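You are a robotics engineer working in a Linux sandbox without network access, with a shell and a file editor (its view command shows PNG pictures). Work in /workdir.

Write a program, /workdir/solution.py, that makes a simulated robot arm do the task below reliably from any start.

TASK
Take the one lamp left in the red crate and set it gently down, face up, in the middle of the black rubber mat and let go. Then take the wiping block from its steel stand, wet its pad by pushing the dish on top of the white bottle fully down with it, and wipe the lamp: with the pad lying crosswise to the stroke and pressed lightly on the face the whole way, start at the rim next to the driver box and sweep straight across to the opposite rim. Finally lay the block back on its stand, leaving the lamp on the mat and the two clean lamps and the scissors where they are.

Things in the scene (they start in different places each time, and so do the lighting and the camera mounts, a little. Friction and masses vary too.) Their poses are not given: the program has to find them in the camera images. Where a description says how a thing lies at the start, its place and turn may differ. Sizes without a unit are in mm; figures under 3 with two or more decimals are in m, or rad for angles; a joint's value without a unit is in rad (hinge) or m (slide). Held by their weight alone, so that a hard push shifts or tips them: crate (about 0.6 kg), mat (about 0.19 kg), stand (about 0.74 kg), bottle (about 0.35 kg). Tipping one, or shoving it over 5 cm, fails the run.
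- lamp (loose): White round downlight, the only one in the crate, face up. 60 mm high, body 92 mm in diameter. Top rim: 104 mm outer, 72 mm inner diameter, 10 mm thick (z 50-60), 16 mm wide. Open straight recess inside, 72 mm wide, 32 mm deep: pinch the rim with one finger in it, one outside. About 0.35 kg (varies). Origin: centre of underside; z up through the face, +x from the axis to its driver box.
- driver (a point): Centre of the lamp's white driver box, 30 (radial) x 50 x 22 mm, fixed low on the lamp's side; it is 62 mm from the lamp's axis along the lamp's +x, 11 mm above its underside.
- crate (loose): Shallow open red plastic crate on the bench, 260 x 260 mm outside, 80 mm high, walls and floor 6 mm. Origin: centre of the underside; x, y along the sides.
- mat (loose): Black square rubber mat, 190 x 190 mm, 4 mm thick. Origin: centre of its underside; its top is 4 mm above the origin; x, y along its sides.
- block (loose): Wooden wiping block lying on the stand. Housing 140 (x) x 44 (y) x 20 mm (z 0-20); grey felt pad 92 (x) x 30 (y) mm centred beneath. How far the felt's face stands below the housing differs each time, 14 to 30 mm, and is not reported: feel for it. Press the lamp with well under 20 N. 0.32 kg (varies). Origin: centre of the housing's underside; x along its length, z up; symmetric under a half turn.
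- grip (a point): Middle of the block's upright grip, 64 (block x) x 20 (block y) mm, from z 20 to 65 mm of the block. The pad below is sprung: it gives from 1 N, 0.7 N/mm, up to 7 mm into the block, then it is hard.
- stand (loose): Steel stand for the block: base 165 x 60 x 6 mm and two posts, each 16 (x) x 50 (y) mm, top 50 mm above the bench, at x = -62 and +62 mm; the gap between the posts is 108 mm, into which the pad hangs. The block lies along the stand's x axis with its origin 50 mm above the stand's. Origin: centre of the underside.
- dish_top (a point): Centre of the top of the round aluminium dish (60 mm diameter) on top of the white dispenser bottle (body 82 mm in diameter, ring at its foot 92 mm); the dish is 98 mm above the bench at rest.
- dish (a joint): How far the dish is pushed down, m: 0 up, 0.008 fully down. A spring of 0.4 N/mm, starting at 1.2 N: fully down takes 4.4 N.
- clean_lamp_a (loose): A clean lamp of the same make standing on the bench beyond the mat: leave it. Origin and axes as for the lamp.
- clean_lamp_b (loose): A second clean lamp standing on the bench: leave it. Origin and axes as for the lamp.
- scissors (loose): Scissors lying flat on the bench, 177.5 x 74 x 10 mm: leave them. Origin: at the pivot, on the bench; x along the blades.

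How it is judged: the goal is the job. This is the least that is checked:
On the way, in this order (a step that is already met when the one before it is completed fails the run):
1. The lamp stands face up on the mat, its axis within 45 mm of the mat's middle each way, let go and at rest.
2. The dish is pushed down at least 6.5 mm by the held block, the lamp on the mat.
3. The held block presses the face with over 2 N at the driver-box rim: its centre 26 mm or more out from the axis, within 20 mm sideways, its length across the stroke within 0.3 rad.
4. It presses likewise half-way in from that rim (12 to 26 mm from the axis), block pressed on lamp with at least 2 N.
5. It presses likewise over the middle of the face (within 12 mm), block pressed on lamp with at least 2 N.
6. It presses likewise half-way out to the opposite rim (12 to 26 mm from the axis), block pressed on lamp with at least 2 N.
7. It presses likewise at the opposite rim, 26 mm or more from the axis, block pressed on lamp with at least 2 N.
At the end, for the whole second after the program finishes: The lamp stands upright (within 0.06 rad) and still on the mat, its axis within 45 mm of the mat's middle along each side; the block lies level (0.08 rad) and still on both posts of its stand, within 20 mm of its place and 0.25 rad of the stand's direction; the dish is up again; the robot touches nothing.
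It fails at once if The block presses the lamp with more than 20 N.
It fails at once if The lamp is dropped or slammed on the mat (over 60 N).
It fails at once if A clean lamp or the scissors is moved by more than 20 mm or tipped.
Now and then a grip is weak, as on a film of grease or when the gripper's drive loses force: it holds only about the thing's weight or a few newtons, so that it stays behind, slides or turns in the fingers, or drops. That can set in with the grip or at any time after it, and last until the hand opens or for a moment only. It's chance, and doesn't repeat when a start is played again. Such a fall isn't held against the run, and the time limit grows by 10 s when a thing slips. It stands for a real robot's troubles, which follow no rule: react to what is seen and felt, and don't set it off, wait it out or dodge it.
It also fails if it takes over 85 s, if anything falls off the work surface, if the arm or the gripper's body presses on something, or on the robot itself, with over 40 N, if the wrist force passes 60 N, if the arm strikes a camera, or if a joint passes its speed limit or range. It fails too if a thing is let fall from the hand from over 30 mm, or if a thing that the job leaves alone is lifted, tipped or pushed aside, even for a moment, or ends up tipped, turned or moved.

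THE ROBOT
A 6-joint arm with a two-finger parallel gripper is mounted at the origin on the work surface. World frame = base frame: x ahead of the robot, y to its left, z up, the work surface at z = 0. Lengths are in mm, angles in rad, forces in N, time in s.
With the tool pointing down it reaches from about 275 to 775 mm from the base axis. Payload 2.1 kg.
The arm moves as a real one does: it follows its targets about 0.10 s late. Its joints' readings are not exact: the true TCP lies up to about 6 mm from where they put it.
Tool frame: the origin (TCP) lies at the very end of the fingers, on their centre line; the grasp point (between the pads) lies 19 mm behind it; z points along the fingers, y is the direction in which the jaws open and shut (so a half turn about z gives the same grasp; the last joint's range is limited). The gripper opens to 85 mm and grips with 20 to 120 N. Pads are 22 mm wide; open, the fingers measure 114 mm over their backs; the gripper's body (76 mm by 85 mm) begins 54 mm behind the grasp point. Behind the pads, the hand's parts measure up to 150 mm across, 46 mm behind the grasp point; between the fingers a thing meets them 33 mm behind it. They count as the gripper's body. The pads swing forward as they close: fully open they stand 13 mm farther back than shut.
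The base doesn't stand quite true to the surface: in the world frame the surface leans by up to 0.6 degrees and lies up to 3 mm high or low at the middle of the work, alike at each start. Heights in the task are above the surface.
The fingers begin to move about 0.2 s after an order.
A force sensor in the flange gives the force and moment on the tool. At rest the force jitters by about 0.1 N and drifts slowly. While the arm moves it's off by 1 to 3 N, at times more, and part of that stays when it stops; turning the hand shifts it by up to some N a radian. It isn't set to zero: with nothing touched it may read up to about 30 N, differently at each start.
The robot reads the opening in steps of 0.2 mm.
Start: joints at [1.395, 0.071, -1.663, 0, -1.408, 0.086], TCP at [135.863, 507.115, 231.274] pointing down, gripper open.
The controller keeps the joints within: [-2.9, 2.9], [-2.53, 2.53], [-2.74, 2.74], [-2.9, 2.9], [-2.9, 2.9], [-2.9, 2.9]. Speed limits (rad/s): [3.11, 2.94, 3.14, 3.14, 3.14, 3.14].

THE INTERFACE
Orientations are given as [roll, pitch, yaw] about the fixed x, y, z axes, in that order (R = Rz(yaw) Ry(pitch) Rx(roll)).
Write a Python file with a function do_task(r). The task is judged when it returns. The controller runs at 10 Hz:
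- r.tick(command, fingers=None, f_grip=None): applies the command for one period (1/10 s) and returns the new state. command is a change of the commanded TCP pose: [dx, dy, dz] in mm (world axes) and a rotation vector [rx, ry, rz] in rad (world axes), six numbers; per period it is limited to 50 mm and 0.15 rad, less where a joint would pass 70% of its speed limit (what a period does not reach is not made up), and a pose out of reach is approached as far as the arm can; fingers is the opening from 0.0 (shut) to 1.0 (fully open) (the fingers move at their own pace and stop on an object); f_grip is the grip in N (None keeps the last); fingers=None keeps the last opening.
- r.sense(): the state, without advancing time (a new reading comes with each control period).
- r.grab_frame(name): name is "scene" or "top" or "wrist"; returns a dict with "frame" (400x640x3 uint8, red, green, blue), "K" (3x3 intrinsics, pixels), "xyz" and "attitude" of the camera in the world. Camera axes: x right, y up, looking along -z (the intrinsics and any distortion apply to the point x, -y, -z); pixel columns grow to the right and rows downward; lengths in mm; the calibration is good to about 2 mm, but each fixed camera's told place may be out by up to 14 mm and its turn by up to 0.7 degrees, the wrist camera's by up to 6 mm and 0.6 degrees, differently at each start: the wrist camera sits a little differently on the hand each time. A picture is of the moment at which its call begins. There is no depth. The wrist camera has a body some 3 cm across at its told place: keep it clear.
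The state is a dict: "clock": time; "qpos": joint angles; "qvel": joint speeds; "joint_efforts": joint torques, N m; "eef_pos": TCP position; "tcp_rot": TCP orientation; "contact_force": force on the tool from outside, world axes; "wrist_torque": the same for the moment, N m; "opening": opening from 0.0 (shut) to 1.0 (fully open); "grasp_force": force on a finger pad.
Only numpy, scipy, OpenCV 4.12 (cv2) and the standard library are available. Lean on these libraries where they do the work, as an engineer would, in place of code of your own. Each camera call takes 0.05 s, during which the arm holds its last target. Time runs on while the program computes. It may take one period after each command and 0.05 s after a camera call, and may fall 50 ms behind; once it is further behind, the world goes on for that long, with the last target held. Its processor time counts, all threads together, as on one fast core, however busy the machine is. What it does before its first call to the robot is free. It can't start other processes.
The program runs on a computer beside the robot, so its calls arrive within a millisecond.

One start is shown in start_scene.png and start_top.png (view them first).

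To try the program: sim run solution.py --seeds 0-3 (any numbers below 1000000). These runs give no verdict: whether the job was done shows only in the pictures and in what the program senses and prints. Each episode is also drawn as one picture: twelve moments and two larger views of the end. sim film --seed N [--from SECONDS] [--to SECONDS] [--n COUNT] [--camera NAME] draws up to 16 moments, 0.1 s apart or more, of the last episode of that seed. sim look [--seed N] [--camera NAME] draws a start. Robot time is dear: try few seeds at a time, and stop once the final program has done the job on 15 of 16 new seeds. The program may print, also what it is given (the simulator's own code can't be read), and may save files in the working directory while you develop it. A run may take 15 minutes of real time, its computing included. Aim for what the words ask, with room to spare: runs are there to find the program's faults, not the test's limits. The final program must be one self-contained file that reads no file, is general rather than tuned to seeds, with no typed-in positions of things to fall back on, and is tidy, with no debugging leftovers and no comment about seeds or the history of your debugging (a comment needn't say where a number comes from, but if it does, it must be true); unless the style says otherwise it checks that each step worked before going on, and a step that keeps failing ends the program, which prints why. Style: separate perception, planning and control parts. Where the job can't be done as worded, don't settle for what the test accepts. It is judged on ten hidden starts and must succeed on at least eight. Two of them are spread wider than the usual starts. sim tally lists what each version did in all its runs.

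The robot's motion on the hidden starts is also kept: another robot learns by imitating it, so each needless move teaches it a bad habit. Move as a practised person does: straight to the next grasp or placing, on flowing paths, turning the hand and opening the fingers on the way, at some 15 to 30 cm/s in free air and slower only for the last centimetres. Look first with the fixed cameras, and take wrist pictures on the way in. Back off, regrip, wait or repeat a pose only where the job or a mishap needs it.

View /workdir/start_scene.png

View /workdir/start_top.png

```bash
cd /workdir; ls -la; sim --help; sim run --help; sim film --help; sim look --help; nproc; python3 -c "import cv2,scipy,numpy;print(cv2.__version__,scipy.__version__,numpy.__version__)"; pip list 2>/dev/null
```

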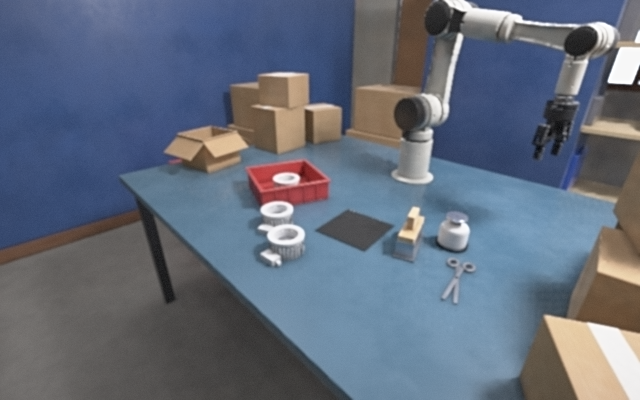

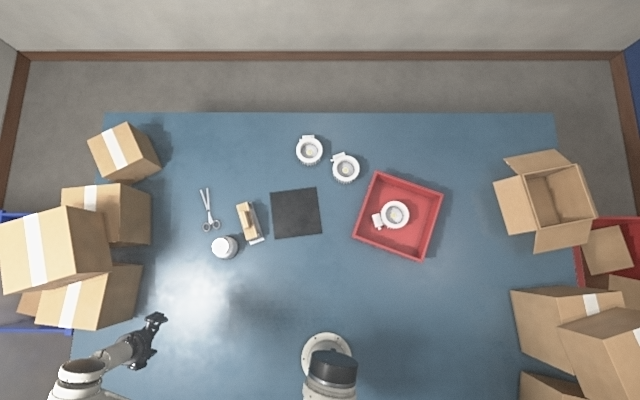

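```text
total 636
drwxr-xr-x  3 agent agent   4096 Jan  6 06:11 .
drwxr-xr-x 23 root  root    4096 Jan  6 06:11 ..
drwxr-xr-x  2 agent agent   4096 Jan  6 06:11 pics
-rw-r--r--  1 agent agent 320839 Jan  1  1970 start_scene.png
-rw-r--r--  1 agent agent 314470 Jan  1  1970 start_top.png
usage: sim [-h] {run,look,film,tally} ...

positional arguments:
  {run,look,film,tally}

options:
  -h, --help            show this help message and exit
usage: sim run [-h] [--seeds SEEDS] [--film] program

positional arguments:
  program

options:
  -h, --help     show this help message and exit
  --seeds SEEDS
  --film
usage: sim film [-h] [--seed SEED] [--from START] [--to STOP] [--n N]
                [--camera CAMERA]

options:
  -h, --help       show this help message and exit
  --seed SEED
  --from START
  --to STOP
  --n N
  --camera CAMERA
usage: sim look [-h] [--seed SEED] [--camera CAMERA]

options:
  -h, --help       show this help message and exit
  --seed SEED
  --camera CAMERA
4
4.12.0 1.16.1 2.3.5
```

```bash
cd /workdir; mkdir -p dev data; cat > dev/grab.py <<'E'
import pickle,time,numpy as np
def do_task(r):
    d={n:r.grab_frame(n) for n in ("top","scene","wrist")}
    d['s']=r.sense()
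    print(d['s'])
    for n in ("top","scene","wrist"): print(n,{k:v for k,v in d[n].items() if k!='frame'})
    pickle.dump(d,open('/workdir/data/g_%d.pkl'%(time.time()*1000),'wb'))
E
time sim run dev/grab.py --seeds 0-1; ls data pics; sim look --seed 3; sim tally
```

```text
seed 0: ran (1.45 s)
  peaks (forces smoothed over 0.04 s; joint_speed as a share of its limit): {'wrist_N': 0.02, 'joint_speed': 0.0}
  printed:
    {'clock': 0.15, 'qpos': array([ 1.39548704e+00,  7.09472859e-02, -1.66373208e+00,  7.76028265e-05,
           -1.40771522e+00,  8.65251031e-02]), 'qvel': array([ 2.26105166e-04, -3.23445171e-04, -2.07233021e-05,  6.99018998e-05,
            1.26674518e-04, -5.69233146e-05]), 'joint_efforts': array([ 2.19418878e-01, -2.42103393e+01,  2.13437360e+01, -7.42385897e-01,
           -5.79568166e-03, -5.63083956e-03]), 'eef_pos': array([135.80987928, 506.91853755, 230.87295758]), 'tcp_rot': array([-3.14158568e+00,  8.05549234e-04,  1.30894931e+00]), 'contact_force': array([  6.01495216,  11.55683721, -19.24974711]), 'wrist_torque': array([ 0.31387917, -0.37607048, -0.13316355]), 'grasp_force': 0.0, 'opening': 0.9989461358313818}
    top {'K': array([[313.03606694,   0.        , 315.83239459],
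           [  0.        , 313.03606694, 201.86981976],
           [  0.        ,   0.        ,   1.        ]]), 'xyz': array([ 329.57972416,   27.4678517 , 1203.02605107]), 'attitude': array([ 2.26788872e-01, -2.05590248e-04, -1.60110460e+00])}
    scene {'K': array([[318.44992674,   0.        , 323.07545918],
           [  0.        , 318.44992674, 198.23165464],
           [  0.        ,   0.        ,   1.        ]]), 'xyz': array([1209.97465511,  697.23646455,  558.67534063]), 'attitude': array([ 1.09456212, -0.00619887,  2.37199061])}
    wrist {'K': array([[278.92240708,   0.        , 322.30861209],
           [  0.        , 278.92240708, 196.71243192],
           [  0.        ,   0.        ,   1.        ]]), 'xyz': array([171.96498205, 580.36461381, 372.74104973]), 'attitude': array([-3.15566560e-01,  1.97225558e-04, -2.62633371e-01])}
seed 1: ran (1.45 s)
  peaks (forces smoothed over 0.04 s; joint_speed as a share of its limit): {'wrist_N': 0.02, 'joint_speed': 0.0}
  printed:
    {'clock': 0.15, 'qpos': array([ 1.39549375e+00,  7.09500455e-02, -1.66374909e+00,  8.08749945e-05,
           -1.40773627e+00,  8.64982612e-02]), 'qvel': array([-0.00020602, -0.00040584,  0.00035384, -0.00049299, -0.00042284,
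            0.00039651]), 'joint_efforts': array([ 1.96101084e-01, -2.42224175e+01,  2.13569494e+01, -7.41715615e-01,
           -1.09618098e-03,  1.03837220e-02]), 'eef_pos': array([135.80302632, 506.90594342, 230.86287048]), 'tcp_rot': array([-3.14158597e+00,  8.46495204e-04,  1.30898233e+00]), 'contact_force': array([  1.74579521, -11.05443197,  -4.930532  ]), 'wrist_torque': array([-0.13210597,  0.04058455, -0.1259042 ]), 'grasp_force': 0.0, 'opening': 0.9989461358313818}
    top {'K': array([[313.03606694,   0.        , 315.83239459],
           [  0.        , 313.03606694, 201.86981976],
           [  0.        ,   0.        ,   1.        ]]), 'xyz': array([ 302.05699803,   41.10888423, 1217.45717554]), 'attitude': array([ 0.23493585,  0.01201895, -1.60949475])}
    scene {'K': array([[318.44992674,   0.        , 323.07545918],
           [  0.        , 318.44992674, 198.23165464],
           [  0.        ,   0.        ,   1.        ]]), 'xyz': array([1216.61555438,  678.0060773 ,  512.75719695]), 'attitude': array([ 1.11128099e+00, -3.94277853e-04,  2.35113039e+00])}
    wrist {'K': array([[278.92240708,   0.        , 322.30861209],
           [  0.        , 278.92240708, 196.71243192],
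           [  0.        ,   0.        ,   1.        ]]), 'xyz': array([171.96145504, 580.3657092 , 372.7374053 ]), 'attitude': array([-3.15566560e-01,  1.97225558e-04, -2.62633371e-01])}
2 run
data:
g_1799215911304.pkl
g_1799215912286.pkl

pics:
picture: /workdir/pics/look_1.png
version 1, dev/grab.py: 2 runs, on seeds 0-1; peak wrist force 0 N, highest fall 0 mm, largest shift of a thing to be left alone 0 mm
The program as it stands hasn't run.

real	0m9.017s
user	0m0.049s
sys	0m0.017s
```

```bash
cd /workdir; sed -i '/print/d' dev/grab.py; sim run dev/grab.py --seeds 2-11 | grep -c ran; cat > dev/m.py <<'E'
import pickle,glob,cv2,numpy as np
fs=sorted(glob.glob('data/g_*.pkl'))
D=[pickle.load(open(f,'rb')) for f in fs]
t=[cv2.resize(d['top']['frame'][90:330,150:510],None,fx=1.5,fy=1.5,interpolation=cv2.INTER_CUBIC) for d in D]
cv2.imwrite('pics/m_top.png',np.vstack([np.hstack(t[i:i+3]) for i in range(0,12,3)])[...,::-1])
t=[cv2.resize(d['scene']['frame'][110:350,180:540],None,fx=1.5,fy=1.5,interpolation=cv2.INTER_CUBIC) for d in D]
cv2.imwrite('pics/m_scene.png',np.vstack([np.hstack(t[i:i+3]) for i in range(0,12,3)])[...,::-1])
cv2.imwrite('pics/w.png',cv2.resize(D[0]['wrist']['frame'],None,fx=2,fy=2)[...,::-1])
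E
python3 dev/m.py
```

View /workdir/pics/m_top.png

View /workdir/pics/m_scene.png

View /workdir/pics/w.png

```text
10
```

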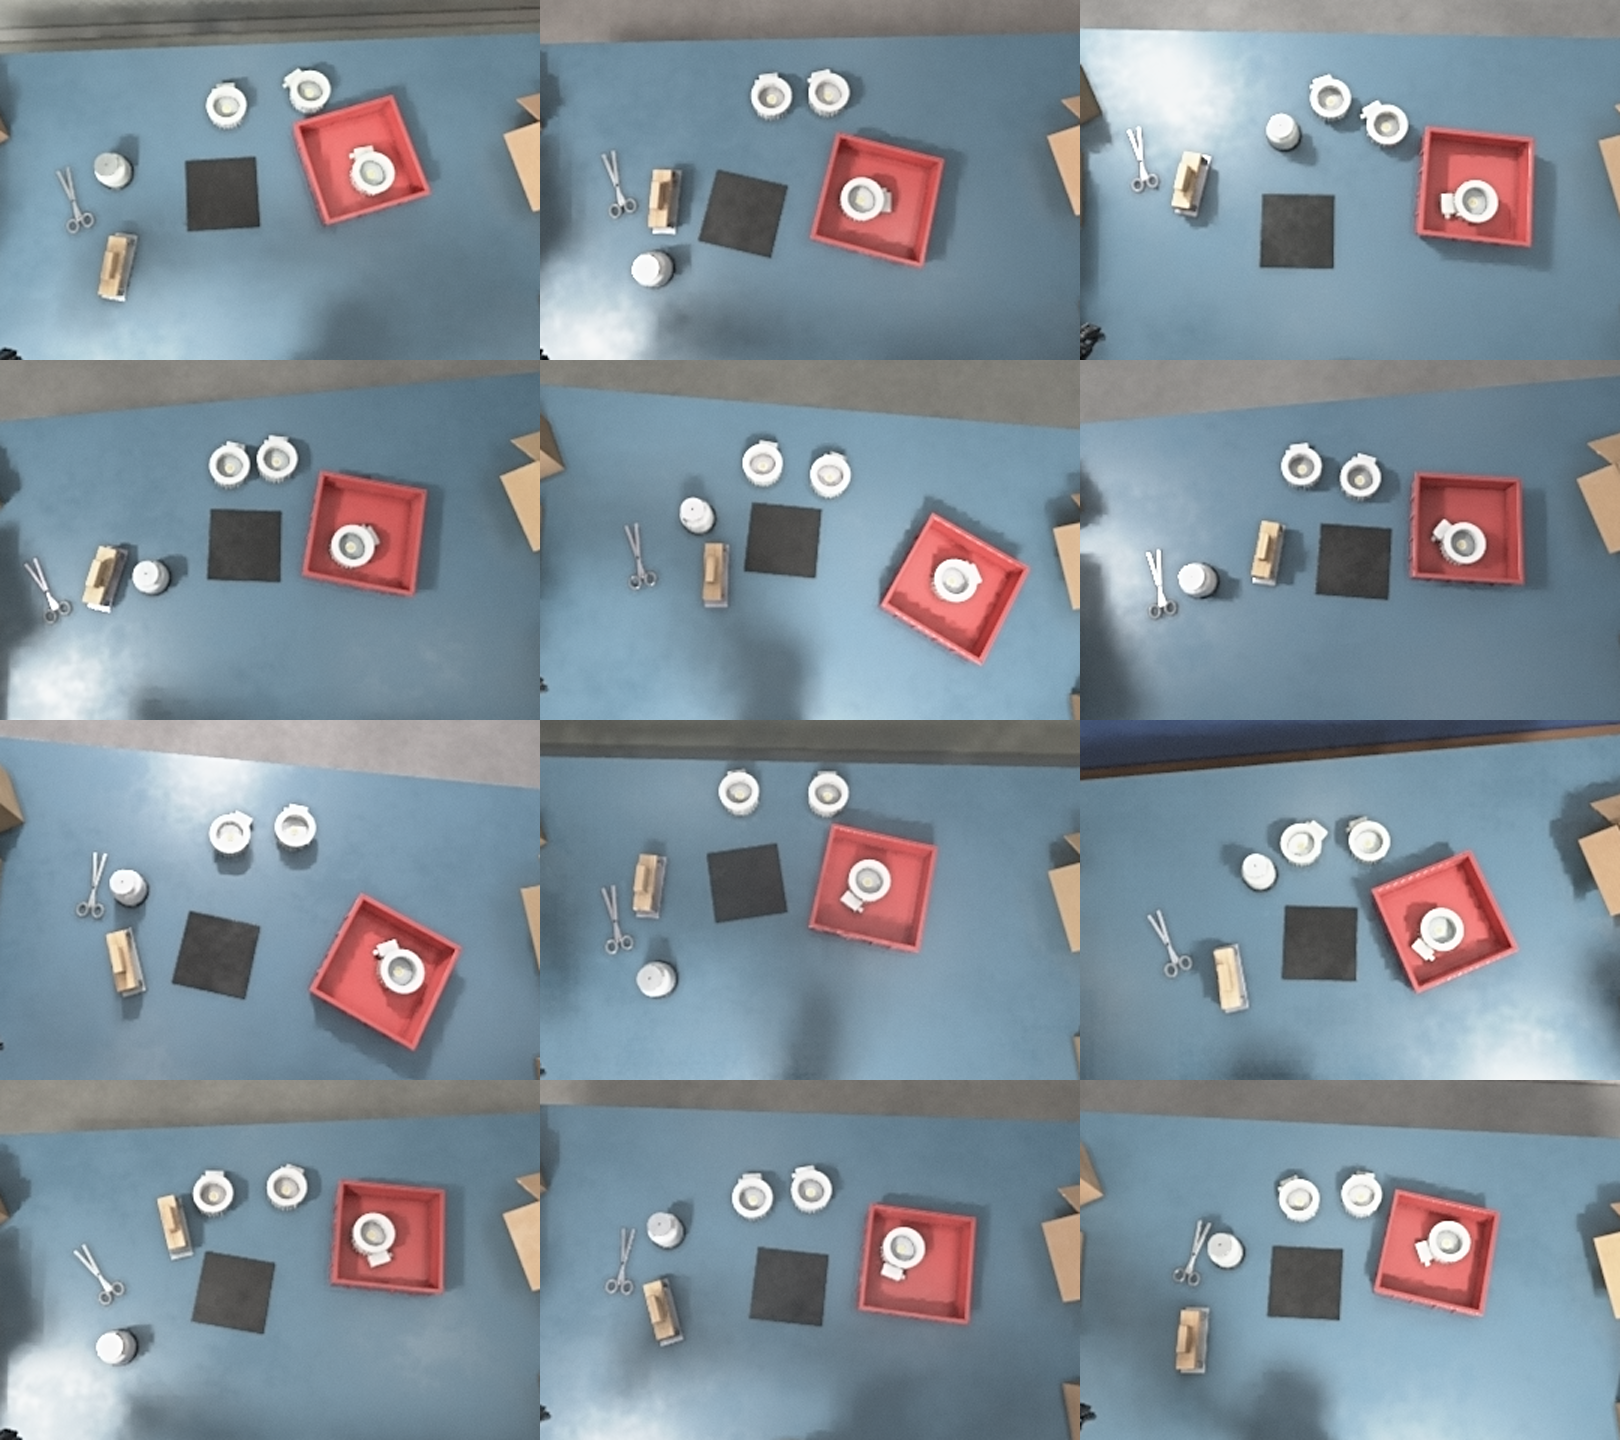

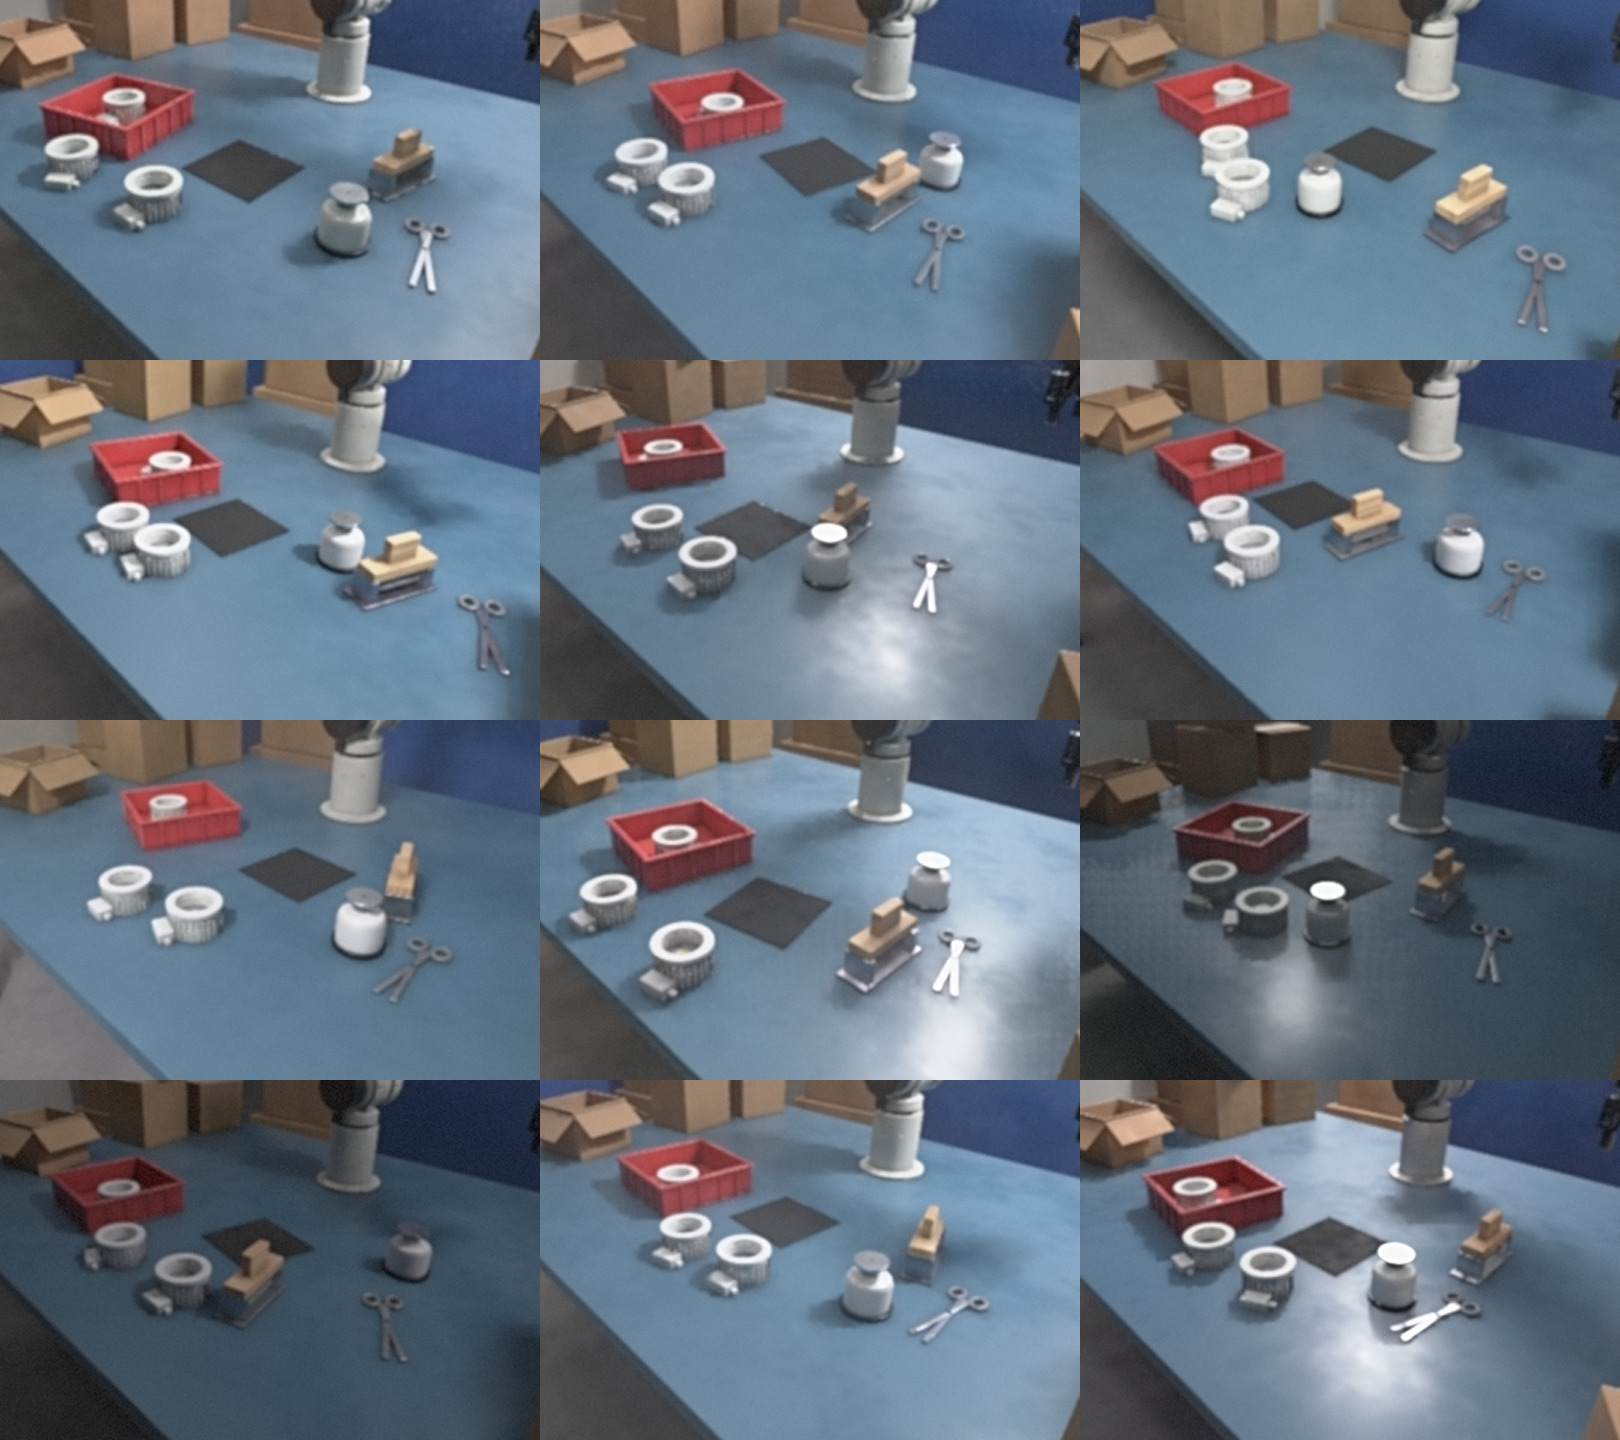

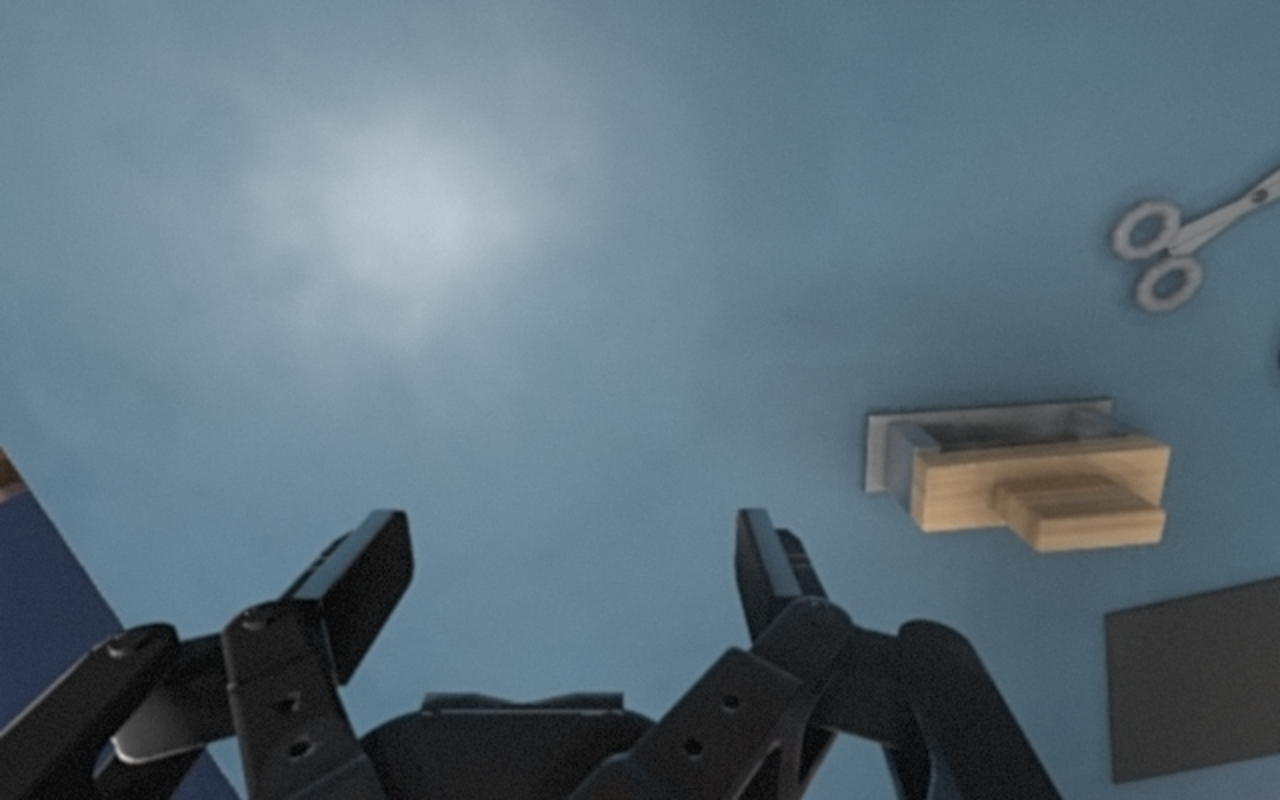

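```bash
cd /workdir; cat > dev/m2.py <<'E'
import pickle,glob,cv2,numpy as np
from scipy.spatial.transform import Rotation as Ro
fs=sorted(glob.glob('data/g_*.pkl'))
D=[pickle.load(open(f,'rb')) for f in fs]
t=[cv2.resize(d['wrist']['frame'][230:400,130:450],None,fx=1.7,fy=1.7,interpolation=cv2.INTER_CUBIC) for d in D]
cv2.imwrite('pics/m_w.png',np.vstack([np.hstack(t[i:i+3]) for i in range(0,12,3)])[...,::-1])
t=[cv2.resize(D[i]['top']['frame'][125:290,170:450],None,fx=3,fy=3,interpolation=cv2.INTER_CUBIC) for i in (0,2,3,5,8,9)]
cv2.imwrite('pics/m_top.png',np.vstack([np.hstack(t[i:i+2]) for i in range(0,6,2)])[...,::-1])
for d in D:
    s=d['s'];R=Ro.from_euler('xyz',s['tcp_rot']);w=d['wrist']
    print(R.inv().apply(w['xyz']-s['eef_pos']).round(2),(R.inv()*Ro.from_euler('xyz',w['attitude'])).as_euler('xyz').round(4),w['K'][0],list(w))
E
python3 dev/m2.py
```

View /workdir/pics/m_top.png

View /workdir/pics/m_w.png

```text
[  80.2    15.91 -141.94] [ 2.8269e+00 -2.0000e-04  1.5716e+00] [278.92240708   0.         322.30861209] ['frame', 'K', 'xyz', 'attitude']
[  80.19   15.91 -141.93] [ 2.8268e+00 -2.0000e-04  1.5716e+00] [278.92240708   0.         322.30861209] ['frame', 'K', 'xyz', 'attitude']
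[  80.19   15.91 -141.95] [ 2.8268e+00 -2.0000e-04  1.5716e+00] [278.92240708   0.         322.30861209] ['frame', 'K', 'xyz', 'attitude']
[  80.19   15.91 -141.93] [ 2.8268e+00 -2.0000e-04  1.5716e+00] [278.92240708   0.         322.30861209] ['frame', 'K', 'xyz', 'attitude']
[  80.19   15.92 -141.94] [ 2.8268e+00 -2.0000e-04  1.5716e+00] [278.92240708   0.         322.30861209] ['frame', 'K', 'xyz', 'attitude']
[  80.19   15.9  -141.94] [ 2.8269e+00 -2.0000e-04  1.5716e+00] [278.92240708   0.         322.30861209] ['frame', 'K', 'xyz', 'attitude']
[  80.19   15.92 -141.94] [ 2.8269e+00 -2.0000e-04  1.5716e+00] [278.92240708   0.         322.30861209] ['frame', 'K', 'xyz', 'attitude']
[  80.19   15.91 -141.95] [ 2.8268e+00 -2.0000e-04  1.5716e+00] [278.92240708   0.         322.30861209] ['frame', 'K', 'xyz', 'attitude']
[  80.2    15.9  -141.93] [ 2.8269e+00 -2.0000e-04  1.5716e+00] [278.92240708   0.         322.30861209] ['frame', 'K', 'xyz', 'attitude']
[  80.18   15.9  -141.93] [ 2.8268e+00 -2.0000e-04  1.5716e+00] [278.92240708   0.         322.30861209] ['frame', 'K', 'xyz', 'attitude']
[  80.19   15.91 -141.93] [ 2.8268e+00 -2.0000e-04  1.5716e+00] [278.92240708   0.         322.30861209] ['frame', 'K', 'xyz', 'attitude']
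[  80.19   15.91 -141.92] [ 2.8268e+00 -2.0000e-04  1.5716e+00] [278.92240708   0.         322.30861209] ['frame', 'K', 'xyz', 'attitude']
```

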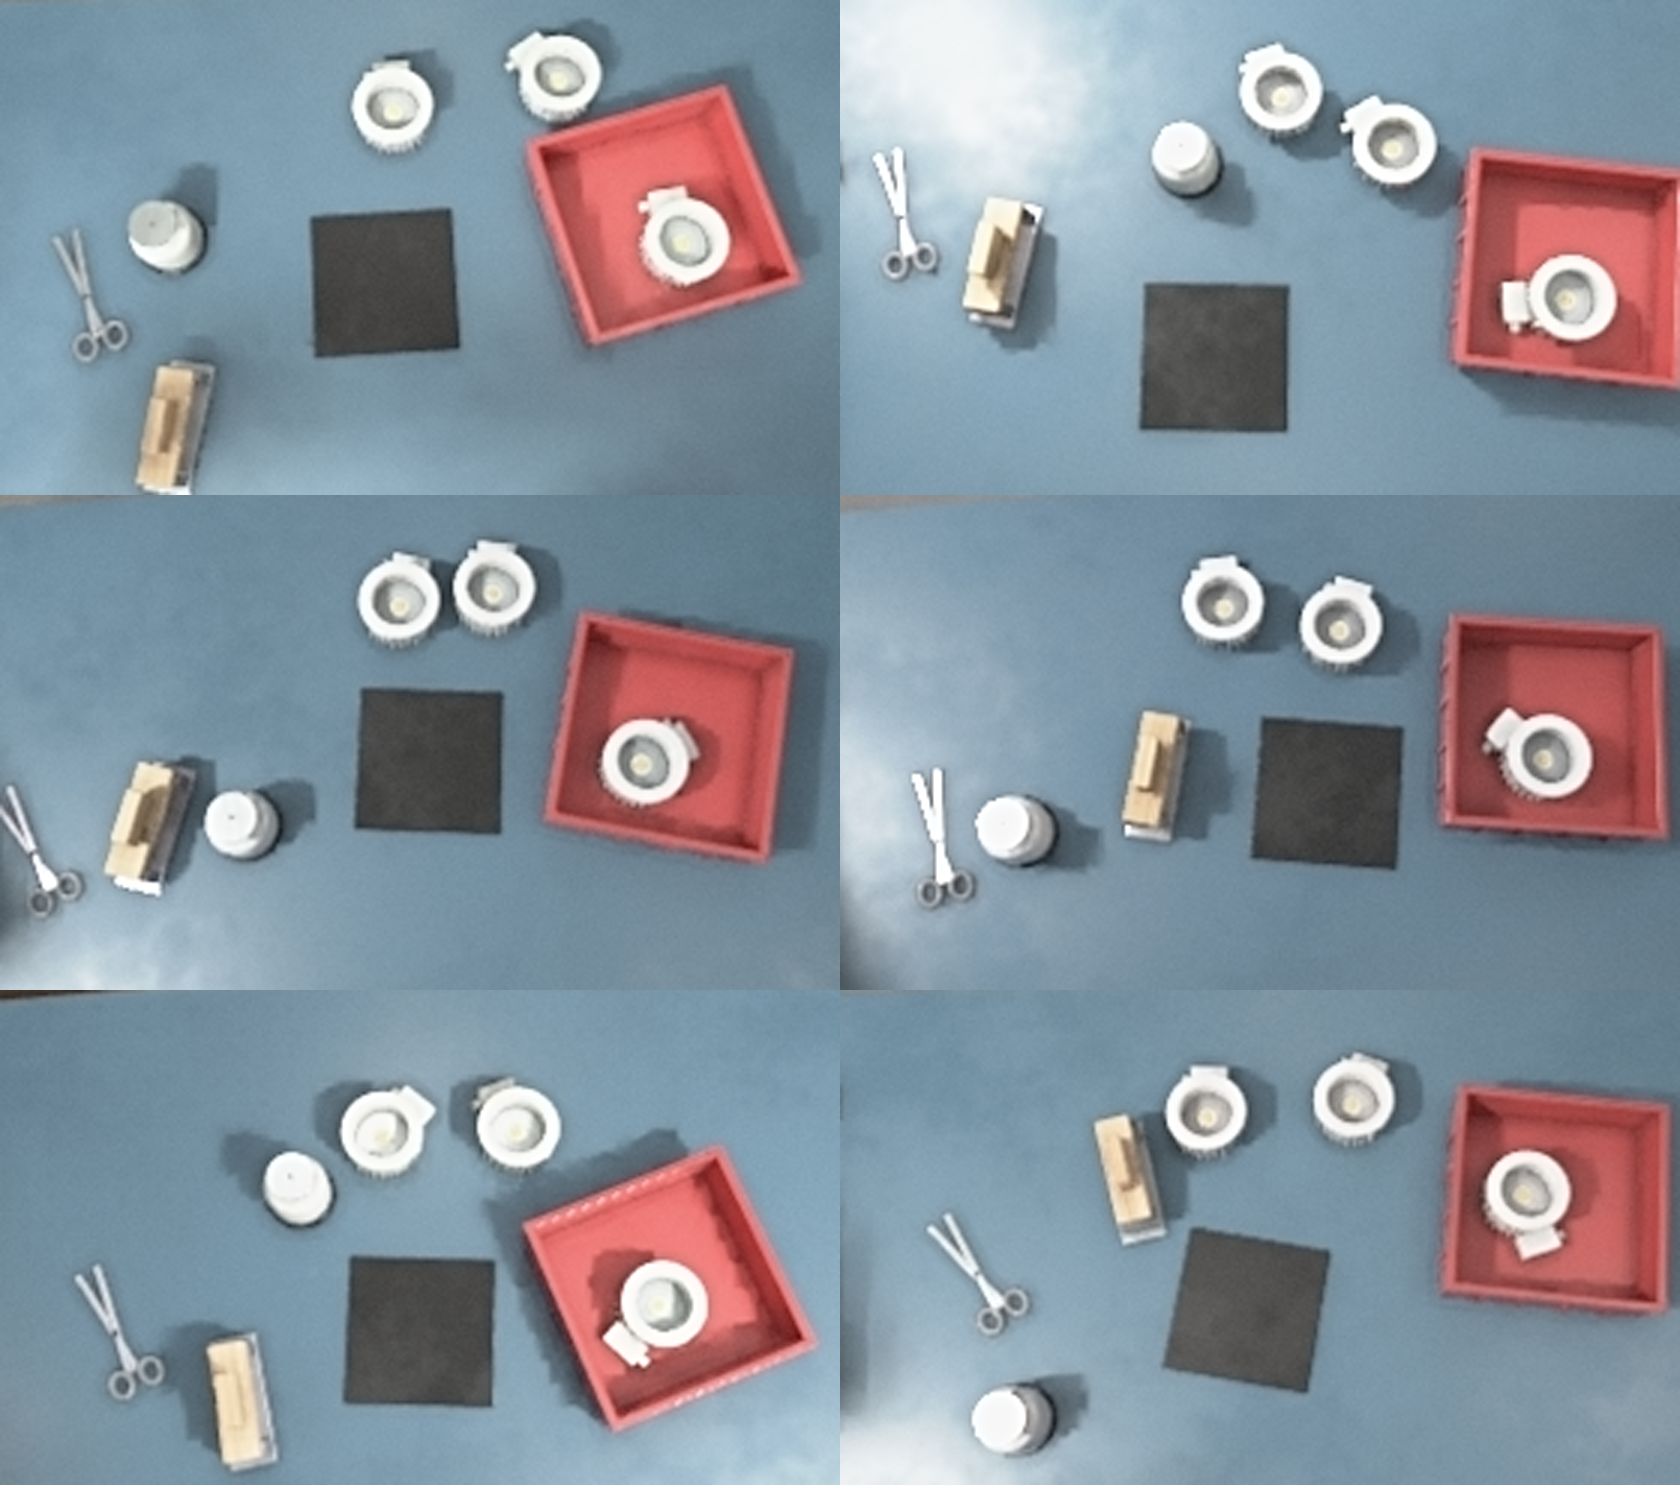

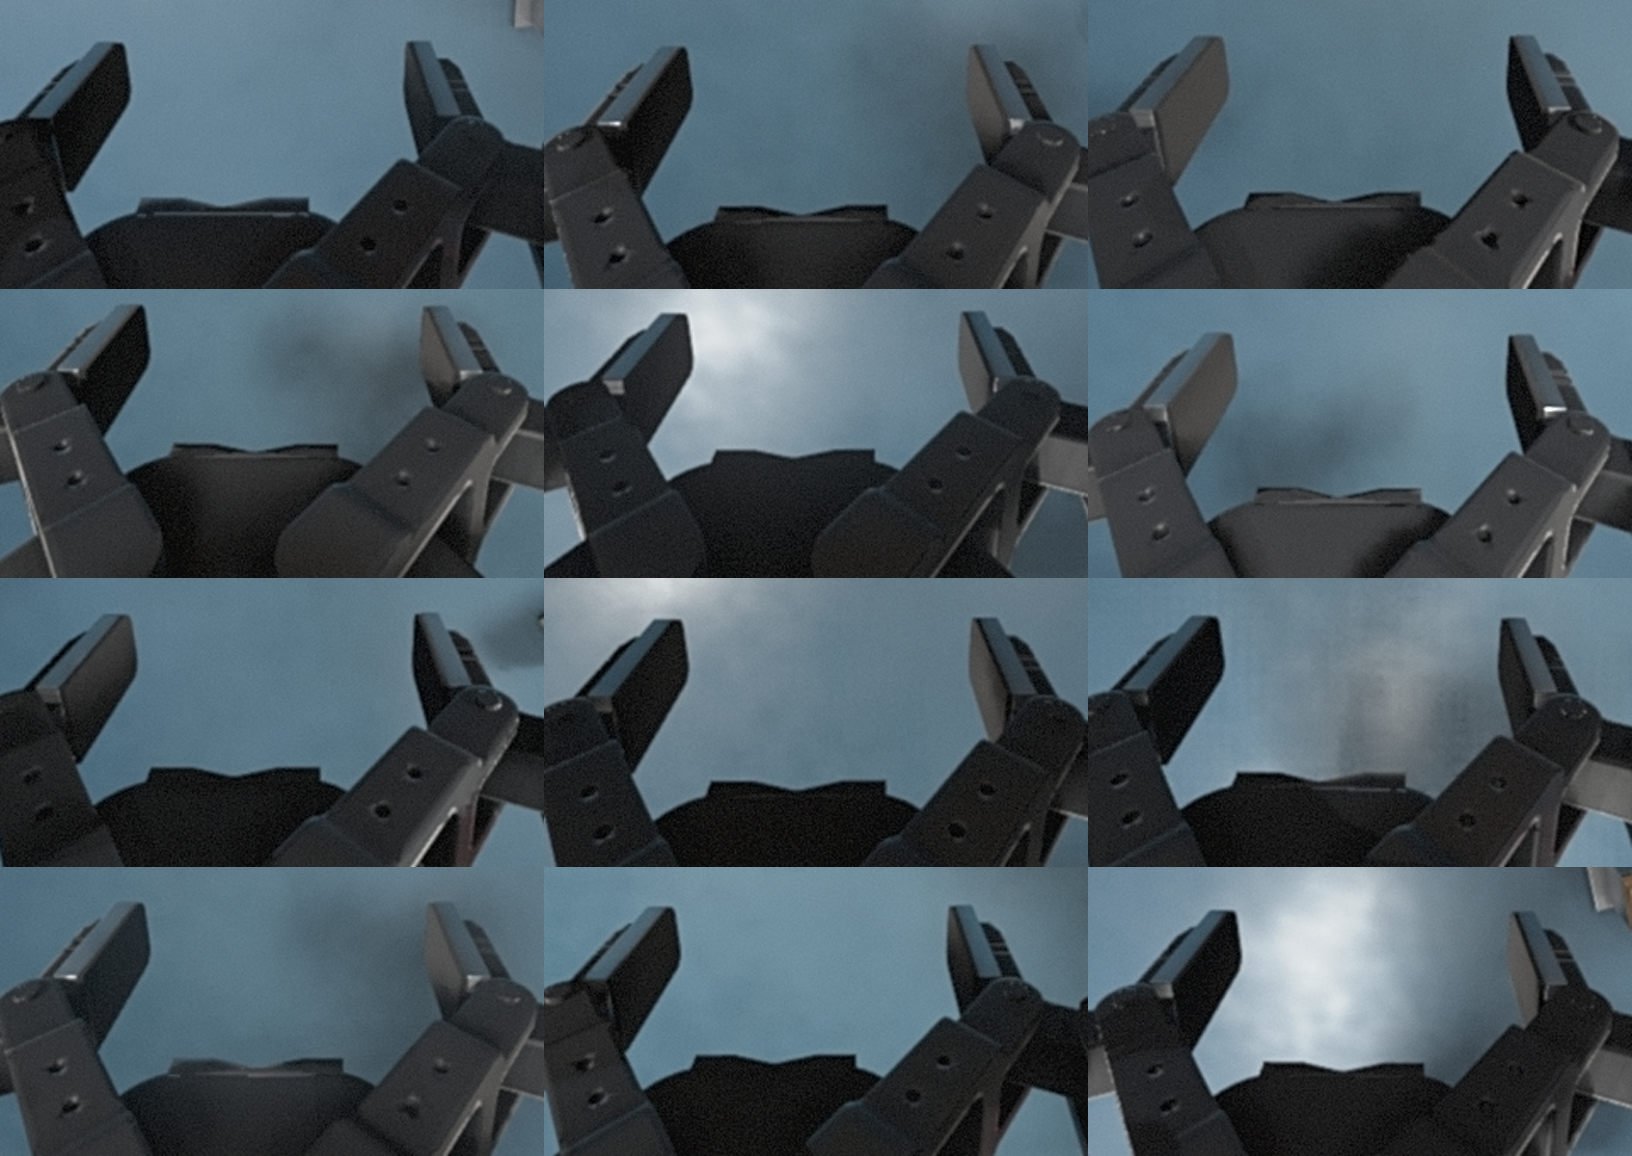

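```bash
cd /workdir; cat > dev/p0.py <<'E'
import numpy as np, cv2
from scipy.spatial.transform import Rotation
cv2.setNumThreads(1)
def rot_z(a):
    c,s=np.cos(a),np.sin(a); return np.array([[c,-s,0],[s,c,0],[0,0,1.]])
class View:
    def __init__(s,shot):
        s.image=shot['frame']; s.K=shot['K']; s.eye=np.array(shot['xyz'],float)
        s.R=Rotation.from_euler('xyz',shot['attitude']).as_matrix()@np.diag([1.,-1,-1])
    def project(s,P):
        q=(P-s.eye)@s.R@s.K.T
        return q[...,:2]/q[...,2:]
    def plan(s,z,lo,hi,cell):
        H=s.K@s.R.T@np.column_stack([[cell,0,0],[0,cell,0],np.array([lo[0],lo[1],z])-s.eye])
        size=tuple(int(v) for v in (np.array(hi)-lo)/cell+1)
        return cv2.warpPerspective(s.image,H,size,flags=cv2.INTER_LINEAR|cv2.WARP_INVERSE_MAP,borderMode=cv2.BORDER_REPLICATE).astype(np.float32)
LO,HI,CELL=np.array([150.,-720]),np.array([900.,720]),3.
def ring_score(img,radii,cell):
    g=cv2.GaussianBlur(img,(0,0),0.7)
    gx=cv2.Sobel(g,cv2.CV_32F,1,0)/8;gy=cv2.Sobel(g,cv2.CV_32F,0,1)/8
    one=np.ones((1,3),np.float32)/3
    a=cv2.transform(gx*gx-gy*gy,one);b=cv2.transform(2*gx*gy,one);m=cv2.transform(gx*gx+gy*gy,one)+9
    a/=m;b/=m
    n=int(max(radii)/cell)+3
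    y,x=np.mgrid[-n:n+1,-n:n+1]*cell
    w=sum(np.exp(-.5*((np.hypot(x,y)-r)/(.6*cell))**2) for r in radii);w/=w.sum()
    t=2*np.arctan2(y,x)
    return cv2.filter2D(a,-1,w*np.cos(t))+cv2.filter2D(b,-1,w*np.sin(t))
def peaks(S,n,r=20):
    S=S.copy();o=[]
    for i in range(n):
        _,v,_,p=cv2.minMaxLoc(S);o.append((round(v,2),*(LO+CELL*np.array(p)).tolist()));cv2.circle(S,p,r,-9,-1)
    return o
if __name__=='__main__':
    import glob,pickle,time
    D=[pickle.load(open(f,'rb')) for f in sorted(glob.glob('data/g_*.pkl'))]
    ims=[]
    for d in D:
        t=time.time()
        v=View(d['top']);w=View(d['scene'])
        L=ring_score(v.plan(62,LO,HI,CELL),[52,36],CELL)
        B=[sum(ring_score(u.plan(z,LO,HI,CELL),[r],CELL) for z,r in((98,30),(60,41),(3,46)))/3 for u in(v,w)]
        print(time.time()-t,'L',peaks(L,5));print('  B',peaks(B[0],5));print('  S',peaks(B[1],5))
        ims.append(np.hstack([v.plan(62,LO,HI,CELL)]+[np.dstack([b*300]*3) for b in B]))
    cv2.imwrite('pics/a.png',np.vstack([np.hstack(ims[i:i+2]) for i in (0,2,4)]).clip(0,255)[...,::-1])
    ims=[]
    for d in D[:4]:
        w=View(d['wrist']);s=d['s'];R=Rotation.from_euler('xyz',s['tcp_rot']).as_matrix()
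        im=cv2.resize(w.image,None,fx=4,fy=4,interpolation=cv2.INTER_CUBIC)
        for sg in(1,-1):
          for y in (42.5,49.5):
            P=np.array([[11,y*sg,-13],[-11,y*sg,-13],[-11,y*sg,-50.5],[11,y*sg,-50.5]])@R.T+s['eef_pos']
            cv2.polylines(im,[np.int32(w.project(P)*4+1.5)],True,(255,0,0))
        ims.append(im[920:1440,520:1720])
    cv2.imwrite('pics/b.png',np.vstack(ims[:3])[...,::-1])
E
python3 dev/p0.py
```

View /workdir/pics/b.png

```text
0.3012847900390625 L [(0.89, 750.0, 99.0), (0.87, 555.0, -267.0), (0.78, 786.0, -126.0), (0.59, 597.0, 390.0), (0.33, 441.0, 720.0)]
  B [(0.67, 558.0, -273.0), (0.66, 594.0, 399.0), (0.6, 774.0, -117.0), (0.57, 741.0, 102.0), (0.32, 660.0, -105.0)]
  S [(0.62, 621.0, 384.0), (0.43, 822.0, -138.0), (0.38, 774.0, 99.0), (0.38, 588.0, -285.0), (0.36, 768.0, -243.0)]
0.26702237129211426 L [(0.96, 510.0, -156.0), (0.9, 786.0, 60.0), (0.84, 792.0, -87.0), (0.6, 357.0, 348.0), (0.27, 213.0, -696.0)]
  B [(0.73, 513.0, -153.0), (0.71, 357.0, 360.0), (0.62, 783.0, -81.0), (0.62, 777.0, 63.0), (0.33, 636.0, -123.0)]
  S [(0.49, 321.0, 348.0), (0.29, 711.0, -180.0), (0.28, 399.0, -285.0), (0.28, 474.0, -192.0), (0.27, 777.0, -108.0)]
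0.28961730003356934 L [(0.93, 495.0, -327.0), (0.87, 690.0, -105.0), (0.85, 759.0, 42.0), (0.61, 660.0, 162.0), (0.33, 219.0, -714.0)]
  B [(0.7, 672.0, 168.0), (0.66, 678.0, -102.0), (0.62, 744.0, 42.0), (0.59, 495.0, -339.0), (0.32, 441.0, -213.0)]
  S [(0.46, 672.0, 177.0), (0.37, 747.0, 51.0), (0.35, 618.0, -186.0), (0.34, 711.0, -27.0), (0.3, 684.0, -117.0)]
0.28570127487182617 L [(0.96, 507.0, -225.0), (0.93, 750.0, 57.0), (0.89, 756.0, -69.0), (0.66, 480.0, 273.0), (0.3, 462.0, 387.0)]
  B [(0.77, 486.0, 282.0), (0.74, 507.0, -219.0), (0.63, 744.0, 60.0), (0.63, 747.0, -63.0), (0.29, 468.0, -141.0)]
  S [(0.39, 471.0, 264.0), (0.33, 750.0, 30.0), (0.33, 693.0, -183.0), (0.29, 756.0, -99.0), (0.29, 798.0, -24.0)]
0.23321127891540527 L [(0.89, 750.0, 126.0), (0.87, 732.0, -54.0), (0.82, 483.0, -378.0), (0.68, 600.0, 282.0), (0.33, 687.0, -660.0)]
  B [(0.73, 606.0, 288.0), (0.64, 738.0, 123.0), (0.62, 720.0, -51.0), (0.59, 477.0, -369.0), (0.3, 399.0, 207.0)]
  S [(0.6, 594.0, 276.0), (0.41, 723.0, -75.0), (0.38, 681.0, 48.0), (0.37, 738.0, 108.0), (0.35, 789.0, 162.0)]
0.21526336669921875 L [(0.94, 528.0, -315.0), (0.9, 777.0, 81.0), (0.89, 729.0, -72.0), (0.59, 501.0, 366.0), (0.32, 495.0, -222.0)]
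  B [(0.73, 504.0, 372.0), (0.68, 717.0, -66.0), (0.66, 762.0, 78.0), (0.64, 528.0, -309.0), (0.32, 492.0, -216.0)]
  S [(0.42, 498.0, 375.0), (0.38, 753.0, 96.0), (0.33, 717.0, -51.0), (0.29, 801.0, 153.0), (0.28, 651.0, -156.0)]
0.21726202964782715 L [(0.91, 420.0, -345.0), (0.74, 762.0, -57.0), (0.72, 723.0, 111.0), (0.62, 549.0, 342.0), (0.3, 360.0, 720.0)]
  B [(0.69, 561.0, 351.0), (0.64, 414.0, -339.0), (0.52, 753.0, -51.0), (0.48, 717.0, 114.0), (0.29, 474.0, 156.0)]
  S [(0.52, 552.0, 360.0), (0.34, 708.0, 108.0), (0.34, 738.0, -51.0), (0.32, 789.0, 12.0), (0.31, 684.0, -153.0)]
0.24802088737487793 L [(0.97, 618.0, -186.0), (0.9, 846.0, 156.0), (0.86, 849.0, -78.0), (0.67, 357.0, 324.0), (0.33, 705.0, -120.0)]
  B [(0.76, 357.0, 339.0), (0.69, 618.0, -180.0), (0.61, 837.0, 156.0), (0.59, 837.0, -75.0), (0.31, 690.0, -114.0)]
  S [(0.58, 372.0, 339.0), (0.38, 852.0, -93.0), (0.38, 822.0, -186.0), (0.33, 555.0, -315.0), (0.3, 864.0, 174.0)]
0.23249125480651855 L [(0.91, 459.0, -261.0), (0.88, 702.0, -108.0), (0.81, 714.0, 69.0), (0.73, 645.0, 180.0), (0.32, 300.0, 714.0)]
  B [(0.7, 654.0, 183.0), (0.57, 465.0, -264.0), (0.57, 723.0, 75.0), (0.53, 711.0, -108.0), (0.3, 516.0, 93.0)]
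  S [(0.55, 663.0, 195.0), (0.41, 765.0, 126.0), (0.41, 726.0, 75.0), (0.4, 522.0, -186.0), (0.39, 750.0, -42.0)]
0.28551363945007324 L [(0.93, 765.0, -75.0), (0.92, 633.0, -291.0), (0.91, 759.0, 120.0), (0.58, 375.0, 360.0), (0.33, 543.0, -222.0)]
  B [(0.67, 375.0, 372.0), (0.64, 759.0, -69.0), (0.64, 627.0, -282.0), (0.62, 750.0, 123.0), (0.35, 636.0, 207.0)]
  S [(0.38, 756.0, -75.0), (0.36, 360.0, 372.0), (0.29, 789.0, -3.0), (0.29, 678.0, 63.0), (0.29, 753.0, 123.0)]
0.26114583015441895 L [(0.94, 696.0, 117.0), (0.91, 576.0, -270.0), (0.89, 720.0, -36.0), (0.63, 600.0, 330.0), (0.35, 366.0, 714.0)]
  B [(0.7, 579.0, -279.0), (0.7, 612.0, 342.0), (0.68, 714.0, -27.0), (0.67, 690.0, 120.0), (0.28, 528.0, 66.0)]
  S [(0.56, 609.0, 351.0), (0.36, 672.0, -105.0), (0.35, 642.0, 45.0), (0.33, 561.0, -273.0), (0.32, 738.0, 177.0)]
0.2600433826446533 L [(0.9, 612.0, -264.0), (0.89, 702.0, 129.0), (0.83, 723.0, -33.0), (0.71, 549.0, 303.0), (0.34, 648.0, -156.0)]
  B [(0.74, 555.0, 312.0), (0.61, 693.0, 123.0), (0.56, 600.0, -258.0), (0.54, 714.0, -33.0), (0.31, 654.0, -159.0)]
  S [(0.55, 570.0, 303.0), (0.43, 756.0, 165.0), (0.41, 510.0, 264.0), (0.39, 726.0, -45.0), (0.38, 678.0, -123.0)]
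[ WARN:0@3.910] global loadsave.cpp:1063 imwrite_ Unsupported depth image for selected encoder is fallbacked to CV_8U.
```

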